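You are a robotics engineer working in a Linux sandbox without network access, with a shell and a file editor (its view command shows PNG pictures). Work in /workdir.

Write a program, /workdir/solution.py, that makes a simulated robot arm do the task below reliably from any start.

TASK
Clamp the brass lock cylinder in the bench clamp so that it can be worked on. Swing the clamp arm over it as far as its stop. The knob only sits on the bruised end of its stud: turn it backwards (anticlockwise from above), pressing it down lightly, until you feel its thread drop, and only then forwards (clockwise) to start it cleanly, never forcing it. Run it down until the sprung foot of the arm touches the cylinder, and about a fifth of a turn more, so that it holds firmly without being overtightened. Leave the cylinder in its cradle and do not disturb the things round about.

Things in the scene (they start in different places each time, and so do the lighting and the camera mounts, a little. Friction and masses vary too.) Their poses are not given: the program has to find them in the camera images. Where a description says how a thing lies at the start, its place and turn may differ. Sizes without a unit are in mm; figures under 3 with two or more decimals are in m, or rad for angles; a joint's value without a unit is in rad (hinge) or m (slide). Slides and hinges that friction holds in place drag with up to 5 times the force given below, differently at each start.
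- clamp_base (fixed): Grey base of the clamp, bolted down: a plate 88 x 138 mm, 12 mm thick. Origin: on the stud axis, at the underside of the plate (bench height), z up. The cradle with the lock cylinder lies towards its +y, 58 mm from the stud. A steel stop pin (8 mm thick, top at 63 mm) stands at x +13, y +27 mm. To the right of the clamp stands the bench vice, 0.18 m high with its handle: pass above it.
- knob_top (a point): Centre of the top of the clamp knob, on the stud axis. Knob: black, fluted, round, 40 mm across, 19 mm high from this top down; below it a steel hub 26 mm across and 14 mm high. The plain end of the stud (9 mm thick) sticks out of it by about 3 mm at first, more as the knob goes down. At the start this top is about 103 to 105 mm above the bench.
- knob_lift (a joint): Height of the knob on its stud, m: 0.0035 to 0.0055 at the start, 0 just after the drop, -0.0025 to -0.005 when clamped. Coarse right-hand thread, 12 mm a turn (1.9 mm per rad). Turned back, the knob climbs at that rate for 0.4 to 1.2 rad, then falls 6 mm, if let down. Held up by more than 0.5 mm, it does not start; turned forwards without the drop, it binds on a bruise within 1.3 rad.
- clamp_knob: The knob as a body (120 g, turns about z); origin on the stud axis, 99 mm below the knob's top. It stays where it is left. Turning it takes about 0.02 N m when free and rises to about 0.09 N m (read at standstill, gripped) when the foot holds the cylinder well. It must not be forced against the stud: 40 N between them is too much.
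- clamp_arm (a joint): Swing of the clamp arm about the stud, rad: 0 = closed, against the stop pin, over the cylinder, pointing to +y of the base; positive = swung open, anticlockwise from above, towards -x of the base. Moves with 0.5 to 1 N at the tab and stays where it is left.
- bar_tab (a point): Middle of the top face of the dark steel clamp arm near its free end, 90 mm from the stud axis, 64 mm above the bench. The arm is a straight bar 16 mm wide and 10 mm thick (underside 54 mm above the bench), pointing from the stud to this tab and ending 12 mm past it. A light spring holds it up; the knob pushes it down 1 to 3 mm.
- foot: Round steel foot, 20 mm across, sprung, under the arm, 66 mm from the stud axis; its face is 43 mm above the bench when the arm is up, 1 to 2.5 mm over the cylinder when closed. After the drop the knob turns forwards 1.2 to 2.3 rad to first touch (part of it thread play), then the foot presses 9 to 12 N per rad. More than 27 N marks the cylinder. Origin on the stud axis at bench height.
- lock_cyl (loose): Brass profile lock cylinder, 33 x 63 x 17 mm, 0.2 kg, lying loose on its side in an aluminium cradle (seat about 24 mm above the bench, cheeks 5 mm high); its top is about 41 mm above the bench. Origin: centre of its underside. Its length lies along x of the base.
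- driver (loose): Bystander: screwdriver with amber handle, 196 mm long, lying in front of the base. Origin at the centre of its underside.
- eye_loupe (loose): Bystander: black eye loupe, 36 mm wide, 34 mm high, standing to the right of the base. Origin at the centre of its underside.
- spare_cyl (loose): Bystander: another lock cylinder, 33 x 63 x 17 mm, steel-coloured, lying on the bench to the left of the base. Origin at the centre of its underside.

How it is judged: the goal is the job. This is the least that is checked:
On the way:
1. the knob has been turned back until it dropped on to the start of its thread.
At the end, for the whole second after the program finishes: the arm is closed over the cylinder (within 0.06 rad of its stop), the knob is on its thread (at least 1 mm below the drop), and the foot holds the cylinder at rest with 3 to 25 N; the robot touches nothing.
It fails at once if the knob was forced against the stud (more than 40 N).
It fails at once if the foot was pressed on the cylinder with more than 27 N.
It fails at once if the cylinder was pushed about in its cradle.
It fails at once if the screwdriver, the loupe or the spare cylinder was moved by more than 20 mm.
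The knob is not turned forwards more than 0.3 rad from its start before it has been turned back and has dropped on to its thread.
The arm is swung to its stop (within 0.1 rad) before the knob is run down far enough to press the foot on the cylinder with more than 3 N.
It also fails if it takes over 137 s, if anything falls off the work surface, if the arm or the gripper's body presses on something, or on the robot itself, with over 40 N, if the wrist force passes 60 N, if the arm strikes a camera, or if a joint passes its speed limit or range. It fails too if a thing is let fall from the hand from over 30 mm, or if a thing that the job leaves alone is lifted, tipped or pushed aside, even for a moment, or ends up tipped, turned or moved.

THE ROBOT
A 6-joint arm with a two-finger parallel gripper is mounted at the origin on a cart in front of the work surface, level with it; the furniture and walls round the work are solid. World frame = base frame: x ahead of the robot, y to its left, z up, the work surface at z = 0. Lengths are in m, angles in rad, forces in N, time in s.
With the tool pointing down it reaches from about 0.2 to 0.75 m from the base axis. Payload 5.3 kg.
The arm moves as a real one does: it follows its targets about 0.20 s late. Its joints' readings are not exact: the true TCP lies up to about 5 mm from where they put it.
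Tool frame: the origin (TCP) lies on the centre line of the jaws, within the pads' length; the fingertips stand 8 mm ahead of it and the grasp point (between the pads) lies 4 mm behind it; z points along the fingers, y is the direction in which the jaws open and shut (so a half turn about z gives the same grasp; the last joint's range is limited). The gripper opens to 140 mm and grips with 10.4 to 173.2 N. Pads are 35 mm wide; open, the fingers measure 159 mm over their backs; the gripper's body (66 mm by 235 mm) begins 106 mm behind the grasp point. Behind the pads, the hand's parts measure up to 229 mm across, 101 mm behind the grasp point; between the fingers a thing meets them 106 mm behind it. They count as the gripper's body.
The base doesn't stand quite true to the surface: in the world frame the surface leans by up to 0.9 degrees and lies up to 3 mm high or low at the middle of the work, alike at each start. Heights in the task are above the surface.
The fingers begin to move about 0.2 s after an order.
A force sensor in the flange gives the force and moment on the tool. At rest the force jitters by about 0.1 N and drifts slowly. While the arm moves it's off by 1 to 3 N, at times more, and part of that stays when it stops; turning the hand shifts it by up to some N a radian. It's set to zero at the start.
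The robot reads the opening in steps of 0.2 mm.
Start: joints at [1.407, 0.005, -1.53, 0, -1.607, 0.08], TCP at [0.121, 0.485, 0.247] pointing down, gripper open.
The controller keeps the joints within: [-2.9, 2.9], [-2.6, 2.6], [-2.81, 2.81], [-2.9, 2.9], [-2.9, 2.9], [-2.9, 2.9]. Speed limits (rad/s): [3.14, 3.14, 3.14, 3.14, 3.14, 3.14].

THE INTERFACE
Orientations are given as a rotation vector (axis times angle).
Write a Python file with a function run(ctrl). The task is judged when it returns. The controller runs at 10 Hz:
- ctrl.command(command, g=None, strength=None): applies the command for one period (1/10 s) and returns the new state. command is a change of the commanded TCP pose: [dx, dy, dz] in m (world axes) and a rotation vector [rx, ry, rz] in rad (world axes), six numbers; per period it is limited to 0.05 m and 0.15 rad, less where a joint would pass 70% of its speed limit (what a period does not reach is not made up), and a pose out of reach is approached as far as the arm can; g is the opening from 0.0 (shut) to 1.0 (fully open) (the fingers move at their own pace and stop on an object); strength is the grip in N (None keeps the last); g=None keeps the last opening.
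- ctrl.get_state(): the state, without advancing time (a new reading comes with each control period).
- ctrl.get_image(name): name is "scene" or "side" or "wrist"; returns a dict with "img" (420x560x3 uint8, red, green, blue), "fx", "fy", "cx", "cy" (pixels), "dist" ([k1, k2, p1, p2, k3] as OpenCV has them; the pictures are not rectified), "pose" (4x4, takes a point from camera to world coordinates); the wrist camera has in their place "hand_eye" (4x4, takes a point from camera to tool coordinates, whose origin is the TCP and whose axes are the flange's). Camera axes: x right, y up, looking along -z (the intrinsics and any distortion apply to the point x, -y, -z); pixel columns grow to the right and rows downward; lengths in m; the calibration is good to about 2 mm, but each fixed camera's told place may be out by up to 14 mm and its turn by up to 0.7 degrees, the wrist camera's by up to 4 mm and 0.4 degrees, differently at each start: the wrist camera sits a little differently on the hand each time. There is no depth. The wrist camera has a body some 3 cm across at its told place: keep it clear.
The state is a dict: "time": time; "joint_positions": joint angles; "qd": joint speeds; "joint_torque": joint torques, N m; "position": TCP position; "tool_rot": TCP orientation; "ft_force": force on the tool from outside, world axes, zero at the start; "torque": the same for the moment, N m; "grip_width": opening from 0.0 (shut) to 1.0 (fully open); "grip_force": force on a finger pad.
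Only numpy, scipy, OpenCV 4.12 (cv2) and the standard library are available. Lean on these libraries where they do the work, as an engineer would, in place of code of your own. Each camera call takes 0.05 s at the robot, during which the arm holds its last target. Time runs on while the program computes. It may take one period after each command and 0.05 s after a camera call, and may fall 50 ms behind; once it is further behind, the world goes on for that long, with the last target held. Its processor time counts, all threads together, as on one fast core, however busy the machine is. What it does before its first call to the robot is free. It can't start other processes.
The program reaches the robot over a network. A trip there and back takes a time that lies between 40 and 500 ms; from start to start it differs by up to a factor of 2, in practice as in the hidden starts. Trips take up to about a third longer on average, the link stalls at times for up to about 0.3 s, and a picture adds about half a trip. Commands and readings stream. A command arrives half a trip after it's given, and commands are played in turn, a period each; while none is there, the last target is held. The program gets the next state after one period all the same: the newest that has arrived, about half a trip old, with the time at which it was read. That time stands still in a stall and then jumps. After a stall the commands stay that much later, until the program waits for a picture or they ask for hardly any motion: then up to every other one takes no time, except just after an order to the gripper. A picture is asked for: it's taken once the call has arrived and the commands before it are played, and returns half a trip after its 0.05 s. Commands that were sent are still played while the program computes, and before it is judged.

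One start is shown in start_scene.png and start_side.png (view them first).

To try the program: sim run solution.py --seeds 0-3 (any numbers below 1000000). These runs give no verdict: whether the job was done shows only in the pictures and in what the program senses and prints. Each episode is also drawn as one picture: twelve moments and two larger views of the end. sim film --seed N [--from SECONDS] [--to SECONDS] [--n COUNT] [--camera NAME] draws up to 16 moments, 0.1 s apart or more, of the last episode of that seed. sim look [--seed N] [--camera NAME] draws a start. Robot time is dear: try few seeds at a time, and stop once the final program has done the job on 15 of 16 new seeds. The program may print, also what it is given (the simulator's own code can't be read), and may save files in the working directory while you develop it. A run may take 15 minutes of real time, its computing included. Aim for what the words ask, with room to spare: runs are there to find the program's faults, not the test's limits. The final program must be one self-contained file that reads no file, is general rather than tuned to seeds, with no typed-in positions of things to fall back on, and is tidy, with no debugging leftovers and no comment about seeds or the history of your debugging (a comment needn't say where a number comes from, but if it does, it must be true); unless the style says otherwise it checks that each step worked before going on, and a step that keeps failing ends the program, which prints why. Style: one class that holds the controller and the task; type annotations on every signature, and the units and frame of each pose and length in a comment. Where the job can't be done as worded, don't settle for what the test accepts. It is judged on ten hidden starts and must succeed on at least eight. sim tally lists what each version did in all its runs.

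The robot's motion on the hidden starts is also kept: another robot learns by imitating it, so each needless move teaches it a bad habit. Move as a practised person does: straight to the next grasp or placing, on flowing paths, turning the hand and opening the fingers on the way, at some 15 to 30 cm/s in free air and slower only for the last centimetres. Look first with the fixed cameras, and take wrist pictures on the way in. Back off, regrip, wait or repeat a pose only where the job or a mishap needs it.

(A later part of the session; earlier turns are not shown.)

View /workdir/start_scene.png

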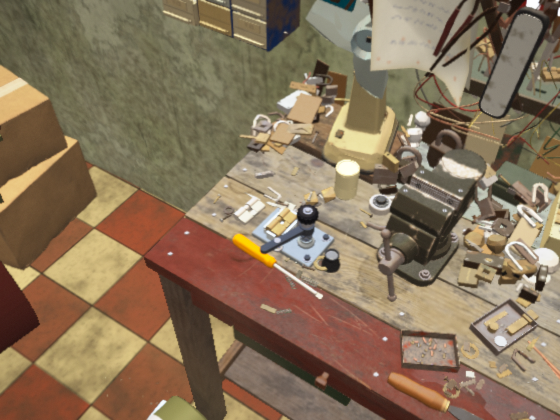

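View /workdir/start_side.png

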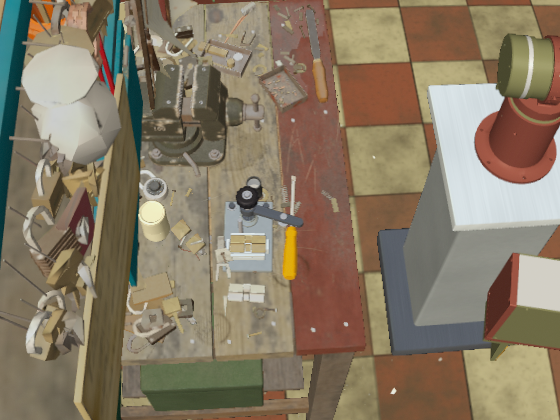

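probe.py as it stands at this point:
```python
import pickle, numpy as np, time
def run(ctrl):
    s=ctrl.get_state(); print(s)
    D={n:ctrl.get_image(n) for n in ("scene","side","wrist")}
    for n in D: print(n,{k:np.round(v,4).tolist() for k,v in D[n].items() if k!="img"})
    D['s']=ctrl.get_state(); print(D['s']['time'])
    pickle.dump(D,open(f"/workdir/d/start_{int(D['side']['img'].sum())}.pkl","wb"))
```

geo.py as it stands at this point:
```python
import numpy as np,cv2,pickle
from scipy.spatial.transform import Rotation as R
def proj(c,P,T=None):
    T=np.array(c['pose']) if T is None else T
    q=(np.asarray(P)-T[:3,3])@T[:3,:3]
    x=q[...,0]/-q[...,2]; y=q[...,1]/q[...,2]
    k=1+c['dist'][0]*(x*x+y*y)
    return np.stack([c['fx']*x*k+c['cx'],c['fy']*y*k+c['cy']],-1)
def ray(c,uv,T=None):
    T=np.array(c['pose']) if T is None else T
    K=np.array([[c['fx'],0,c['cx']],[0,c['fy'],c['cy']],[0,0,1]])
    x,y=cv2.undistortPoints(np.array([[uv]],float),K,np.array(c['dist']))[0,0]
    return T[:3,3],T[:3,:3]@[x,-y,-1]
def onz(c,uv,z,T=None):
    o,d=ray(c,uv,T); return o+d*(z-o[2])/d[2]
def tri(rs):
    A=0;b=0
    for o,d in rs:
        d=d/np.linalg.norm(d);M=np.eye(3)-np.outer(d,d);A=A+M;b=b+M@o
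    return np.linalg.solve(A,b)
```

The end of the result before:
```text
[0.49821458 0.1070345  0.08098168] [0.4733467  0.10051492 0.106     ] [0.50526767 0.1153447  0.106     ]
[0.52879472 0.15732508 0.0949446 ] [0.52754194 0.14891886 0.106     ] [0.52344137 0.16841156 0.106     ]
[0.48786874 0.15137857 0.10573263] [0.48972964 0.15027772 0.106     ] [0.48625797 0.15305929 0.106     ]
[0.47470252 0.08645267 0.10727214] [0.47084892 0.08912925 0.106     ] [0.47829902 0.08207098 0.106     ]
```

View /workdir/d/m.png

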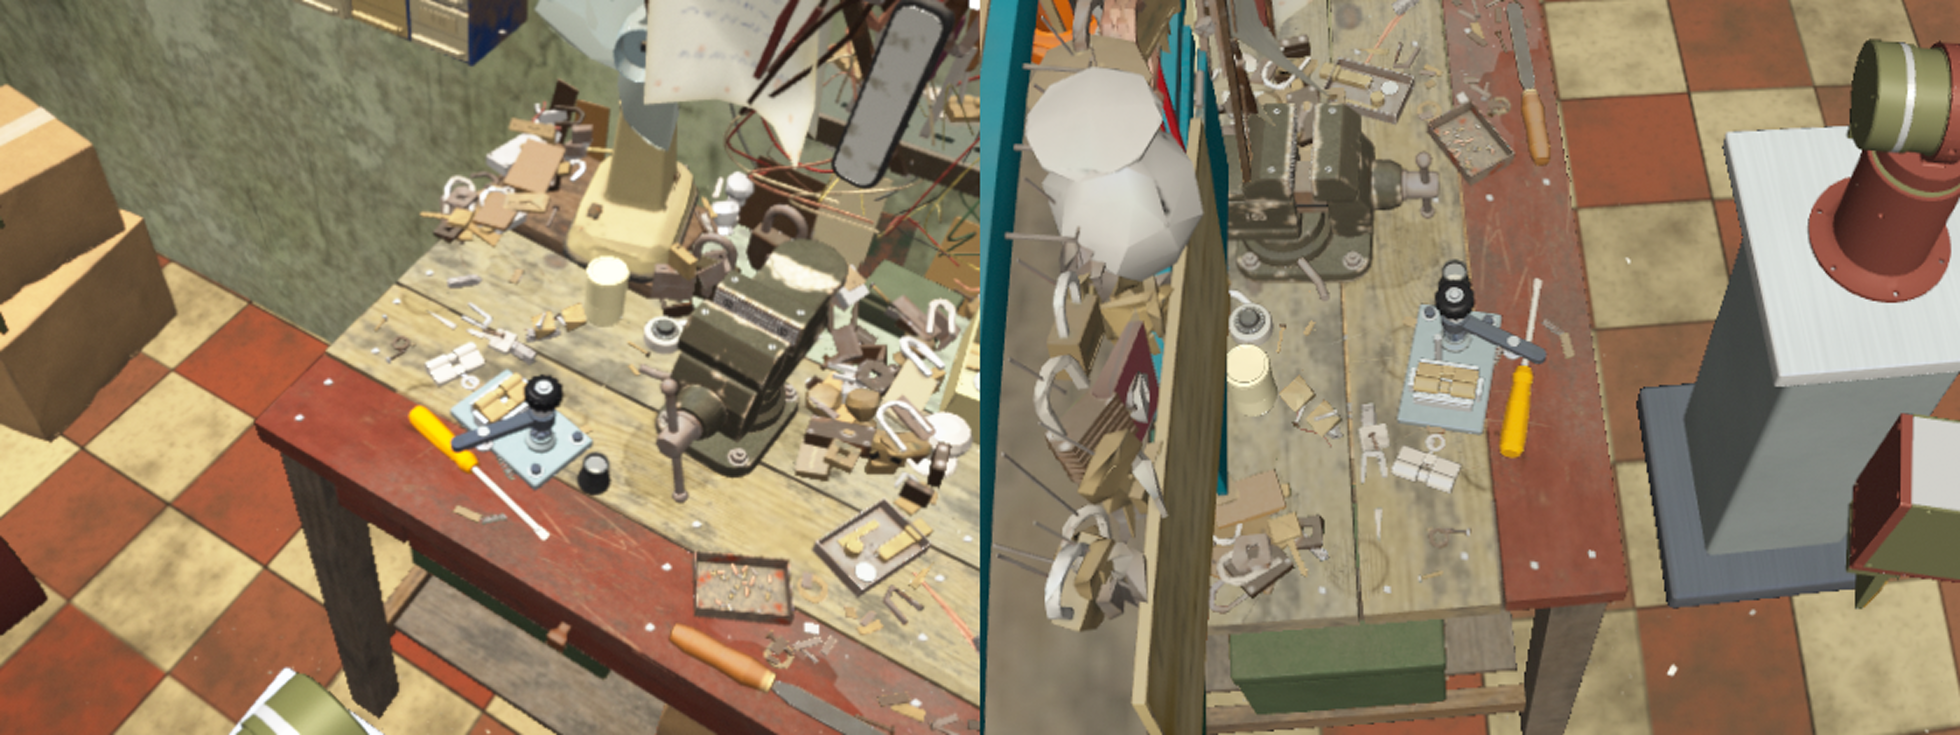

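```bash
cd /workdir; cat > probe.py <<'E'
import pickle, numpy as np
from scipy.spatial.transform import Rotation as R
K={0.5331:(0,.49,.108),0.5512:(1,.525,.158),0.5584:(2,.488,.151),0.5327:(3,.475,.086)}
def run(ctrl):
    sd=ctrl.get_image('side'); i,kx,ky=K[round(float(sd['pose'][0][3]),4)]
    s=ctrl.get_state(); cur=np.r_[s['position'],0.]
    M=R.from_rotvec(s['tool_rot']).as_matrix(); cur[3]=np.arctan2(M[1,0],M[0,0])
    log=[];pics=[]
    def mv(t,n,g=None):
        a=cur.copy();t=np.array(t)
        for k in range(1,n+1):
            u=k/n;p=a+(t-a)*(3*u*u-2*u**3);d=p-cur;cur[:]=p
            log.append((cur.copy(),ctrl.command([d[0],d[1],d[2],0,0,d[3]],g)))
    def pic():
        mv(cur.copy(),3); im=ctrl.get_image('wrist'); s0=ctrl.get_state(); mv(cur.copy(),1); pics.append((im,s0,ctrl.get_state()))
        print(log[-2][1]['time'],s0['time'],ctrl.get_state()['time'],s0['position']-cur[:3])
    mv([kx-.085,ky-.005,.135,1.5],25,0.);pic()
    mv([kx-.04,ky+.03,.135,1.5],6,.45);mv(cur.copy(),4);pic()
    mv([kx,ky,.135,1.5],6,.45);pic()
    mv([kx,ky,.135,2.7],20);mv(cur.copy(),8)
    mv([kx,ky,.135,-.9],40);mv(cur.copy(),5);pic()
    pickle.dump((log,pics),open(f"/workdir/d/p{i}.pkl","wb"))
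E
sim run probe.py --seeds 0-2; python3 -c "
from geo import *
rows=[np.hstack([p[0]['img'] for p in pickle.load(open(f'd/p{i}.pkl','rb'))[1]]) for i in range(3)]
cv2.imwrite('d/m.png',np.vstack(rows)[...,::-1])
import matplotlib
"
```

View /workdir/d/m.png

```text
seed 0: ran (17.08 s)
  peaks (forces smoothed over 0.04 s; joint_speed as a share of its limit): {'wrist_N': 1.27, 'joint_speed': 0.43}
  printed:
    3.1667 3.6917 3.8 [-0.00021366  0.00042518  0.00041318]
    5.0917 5.6167 5.725 [7.57803172e-05 3.20768688e-04 4.95155989e-04]
    6.625 7.1417 7.25 [0.00034216 0.00049601 0.00050235]
    14.8417 15.375 15.4667 [ 0.00012652 -0.00059609  0.00053327]
seed 1: ran (17.48 s)
  peaks (forces smoothed over 0.04 s; joint_speed as a share of its limit): {'wrist_N': 1.32, 'joint_speed': 0.43}
  printed:
    3.2083 3.8167 3.9 [-0.00014521  0.00042094  0.0004169 ]
    5.2167 5.825 5.925 [0.00100866 0.0007862  0.00049122]
    6.825 7.425 7.5167 [-2.40239406e-05  3.90975716e-04  5.06609490e-04]
    15.125 15.7167 15.825 [ 0.00026962 -0.00015141  0.00053252]
seed 2: ran (16.81 s)
  peaks (forces smoothed over 0.04 s; joint_speed as a share of its limit): {'wrist_N': 1.3, 'joint_speed': 0.43}
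  printed:
    3.125 3.6083 3.7 [-0.00025284  0.0003734   0.00034375]
    5.0 5.475 5.5833 [2.13050361e-05 3.14312199e-04 5.00016307e-04]
    6.475 6.9583 7.0583 [0.00033985 0.00054138 0.00049588]
    14.65 15.1333 15.2333 [ 0.00012198 -0.00021067  0.00053325]
seed 0 drawn, picture: /workdir/pics/film_7_0.png
seed 1 drawn, picture: /workdir/pics/film_7_1.png
seed 2 drawn, picture: /workdir/pics/film_7_2.png
3 run
Traceback (most recent call last):
  File "<string>", line 5, in <module>
    import matplotlib
ModuleNotFoundError: No module named 'matplotlib'
```

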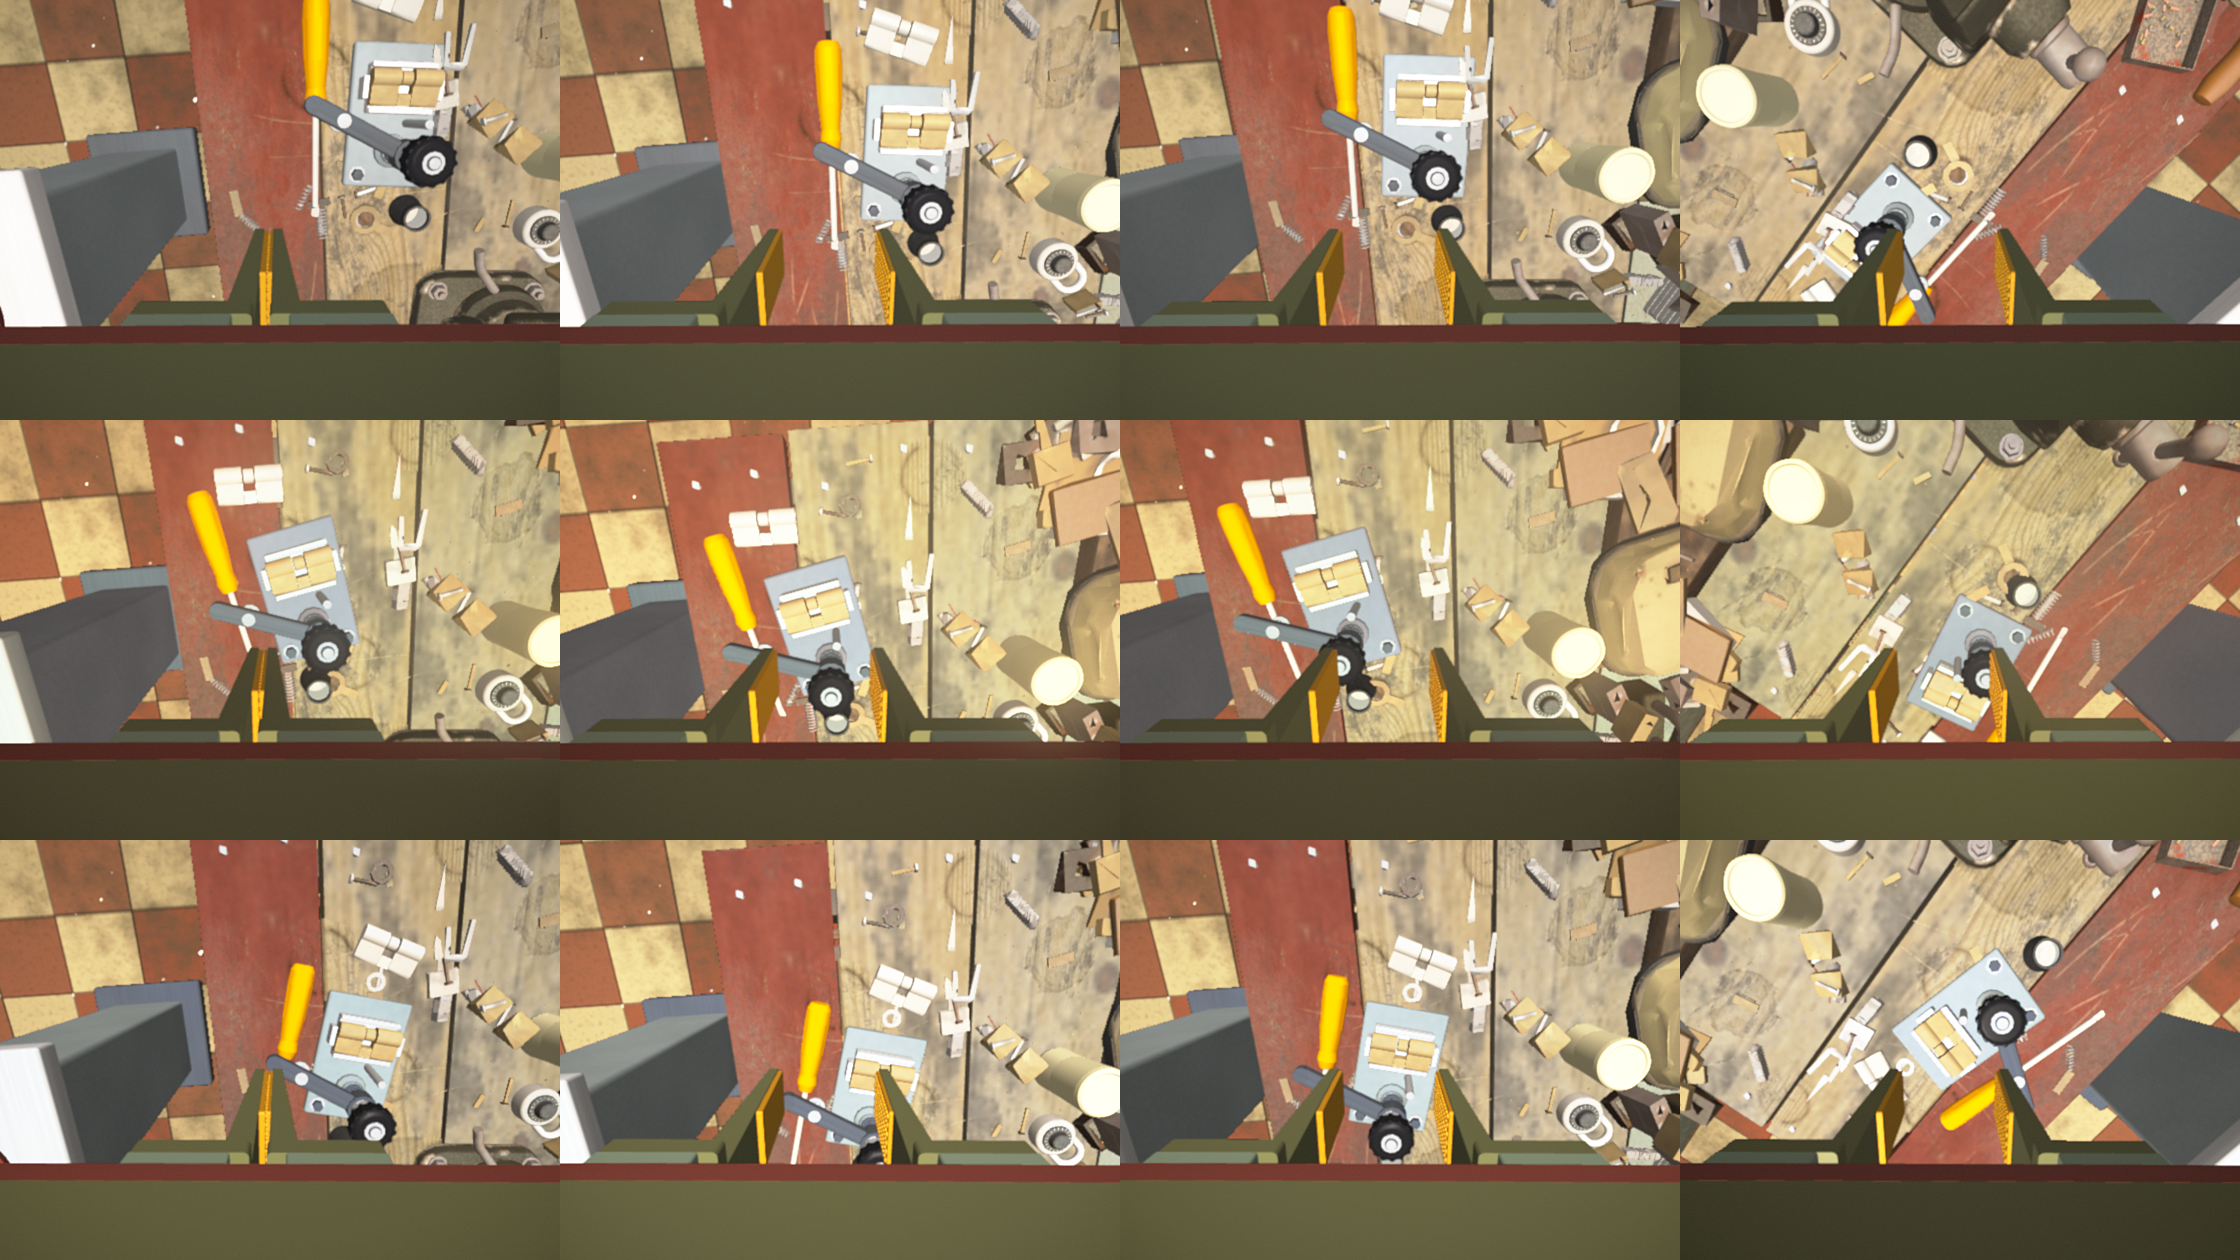

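```bash
cd /workdir; cat >> geo.py <<'E'
def toolT(s):
    T=np.eye(4);T[:3,:3]=R.from_rotvec(s['tool_rot']).as_matrix();T[:3,3]=s['position'];return T
def plot(series,t,fn,W=1800,H=150):
    out=[]
    for name,ys in series:
        im=np.full((H,W,3),255,np.uint8);ys=np.atleast_2d(np.array(ys,float));lo,hi=np.nanmin(ys),np.nanmax(ys);hi+=1e-9
        X=lambda t:60+(np.array(t)-t0)/(t1-t0)*(W-70);t0,t1=t[0],t[-1]
        Y=lambda y:H-8-(y-lo)/(hi-lo)*(H-16)
        for k in range(int(t0)+1,int(t1)+1):
            cv2.line(im,(int(X(k)),0),(int(X(k)),H),(230,230,230));cv2.putText(im,str(k),(int(X(k)),H-2),0,.35,(90,90,90))
        if lo<0<hi: cv2.line(im,(60,int(Y(0))),(W,int(Y(0))),(170,170,170))
        for y,c in zip(ys,[(0,0,220),(0,150,0),(220,0,0),(0,0,0)]):
            cv2.polylines(im,[np.c_[X(t),Y(y)].astype(np.int32)],False,c,1,cv2.LINE_AA)
        for s,y in((f'{hi:.3f}',12),(name,H//2),(f'{lo:.3f}',H-6)):cv2.putText(im,s,(0,y),0,.42,(0,0,0))
        im[-1]=0;out.append(im)
    cv2.imwrite(fn,np.vstack(out))
E
python3 -c "
from geo import *
S=[]
for i in range(3):
    log,pics=pickle.load(open(f'd/p{i}.pkl','rb'))
    t=[s['time'] for c,s in log]
    if i==0:S.append(('yaw',[[c[3] for c,s in log],[np.arctan2(*toolT(s)[[1,0],0]) for c,s in log]]))
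    S+= [('F',np.array([s['ft_force'] for c,s in log]).T),('Tz',[s['torque'][2] for c,s in log]),('Txy',np.array([s['torque'][:2] for c,s in log]).T)]
S.append(('g',[s['grip_width'] for c,s in log]))
plot(S,t,'d/pl.png')
ims=[]
for i in range(3):
    log,pics=pickle.load(open(f'd/p{i}.pkl','rb'))
    ims.append(np.hstack([cv2.resize(pics[k][0]['img'][215:335,170:370],None,fx=4.5,fy=4.5,interpolation=cv2.INTER_CUBIC) for k in (0,2)]))
    print(pics[2][1]['grip_width'],pics[0][1]['grip_width'],toolT(pics[0][1])[:3,2])
cv2.imwrite('d/f.png',np.vstack(ims)[...,::-1])
c=pics[0][0]
print(proj(c,[[.0175,0,.008],[.0175,-.0315,.008],[.0175,.0315,.008],[-.0175,-.0315,.008],[.0175,-.0315,-.03],[-.0175,-.0315,-.03]],np.array(c['hand_eye'])))
rows=[]
for i,uv in enumerate([(435,162),(327,652-420),(376,1131-840)]):
    c,s,_=pickle.load(open(f'd/p{i}.pkl','rb'))[1][0];T=toolT(s)@c['hand_eye']
    k=onz(c,uv,.107,T);print(k);row=[]
    for z in (.012,.041,.064):
        X,Y=np.meshgrid(k[0]+np.arange(-360,240)/3000,k[1]+np.arange(400,-200,-1)/3000)
        m=proj(c,np.stack([X,Y,X*0+z],-1),T).astype(np.float32)
        o=cv2.remap(c['img'],m,None,cv2.INTER_CUBIC);cv2.drawMarker(o,(360,400),(255,0,0));row.append(o)
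    rows.append(np.hstack(row))
cv2.imwrite('d/m.png',np.vstack(rows)[...,::-1])
"
```

View /workdir/d/pl.png

View /workdir/d/f.png

View /workdir/d/m.png

```text
0.4493799002138275 0.003164647184604419 [-2.76859741e-04  7.55953022e-05 -9.99999959e-01]
0.4493799002138275 0.003164647184604419 [-2.84402971e-04  5.77523903e-05 -9.99999958e-01]
0.4493799002138275 0.003164647184604419 [-3.99754842e-04 -9.66688304e-06 -9.99999920e-01]
[[266.55054164 223.41841778]
 [220.17475697 223.43442364]
 [312.92147554 223.40425861]
 [222.59570017 270.21850883]
 [208.53773576 245.30571587]
 [211.99099007 299.94063797]]
[0.52726453 0.15121944 0.107     ]
[0.4845977  0.15392966 0.107     ]
[0.48474445 0.09436011 0.107     ]
```

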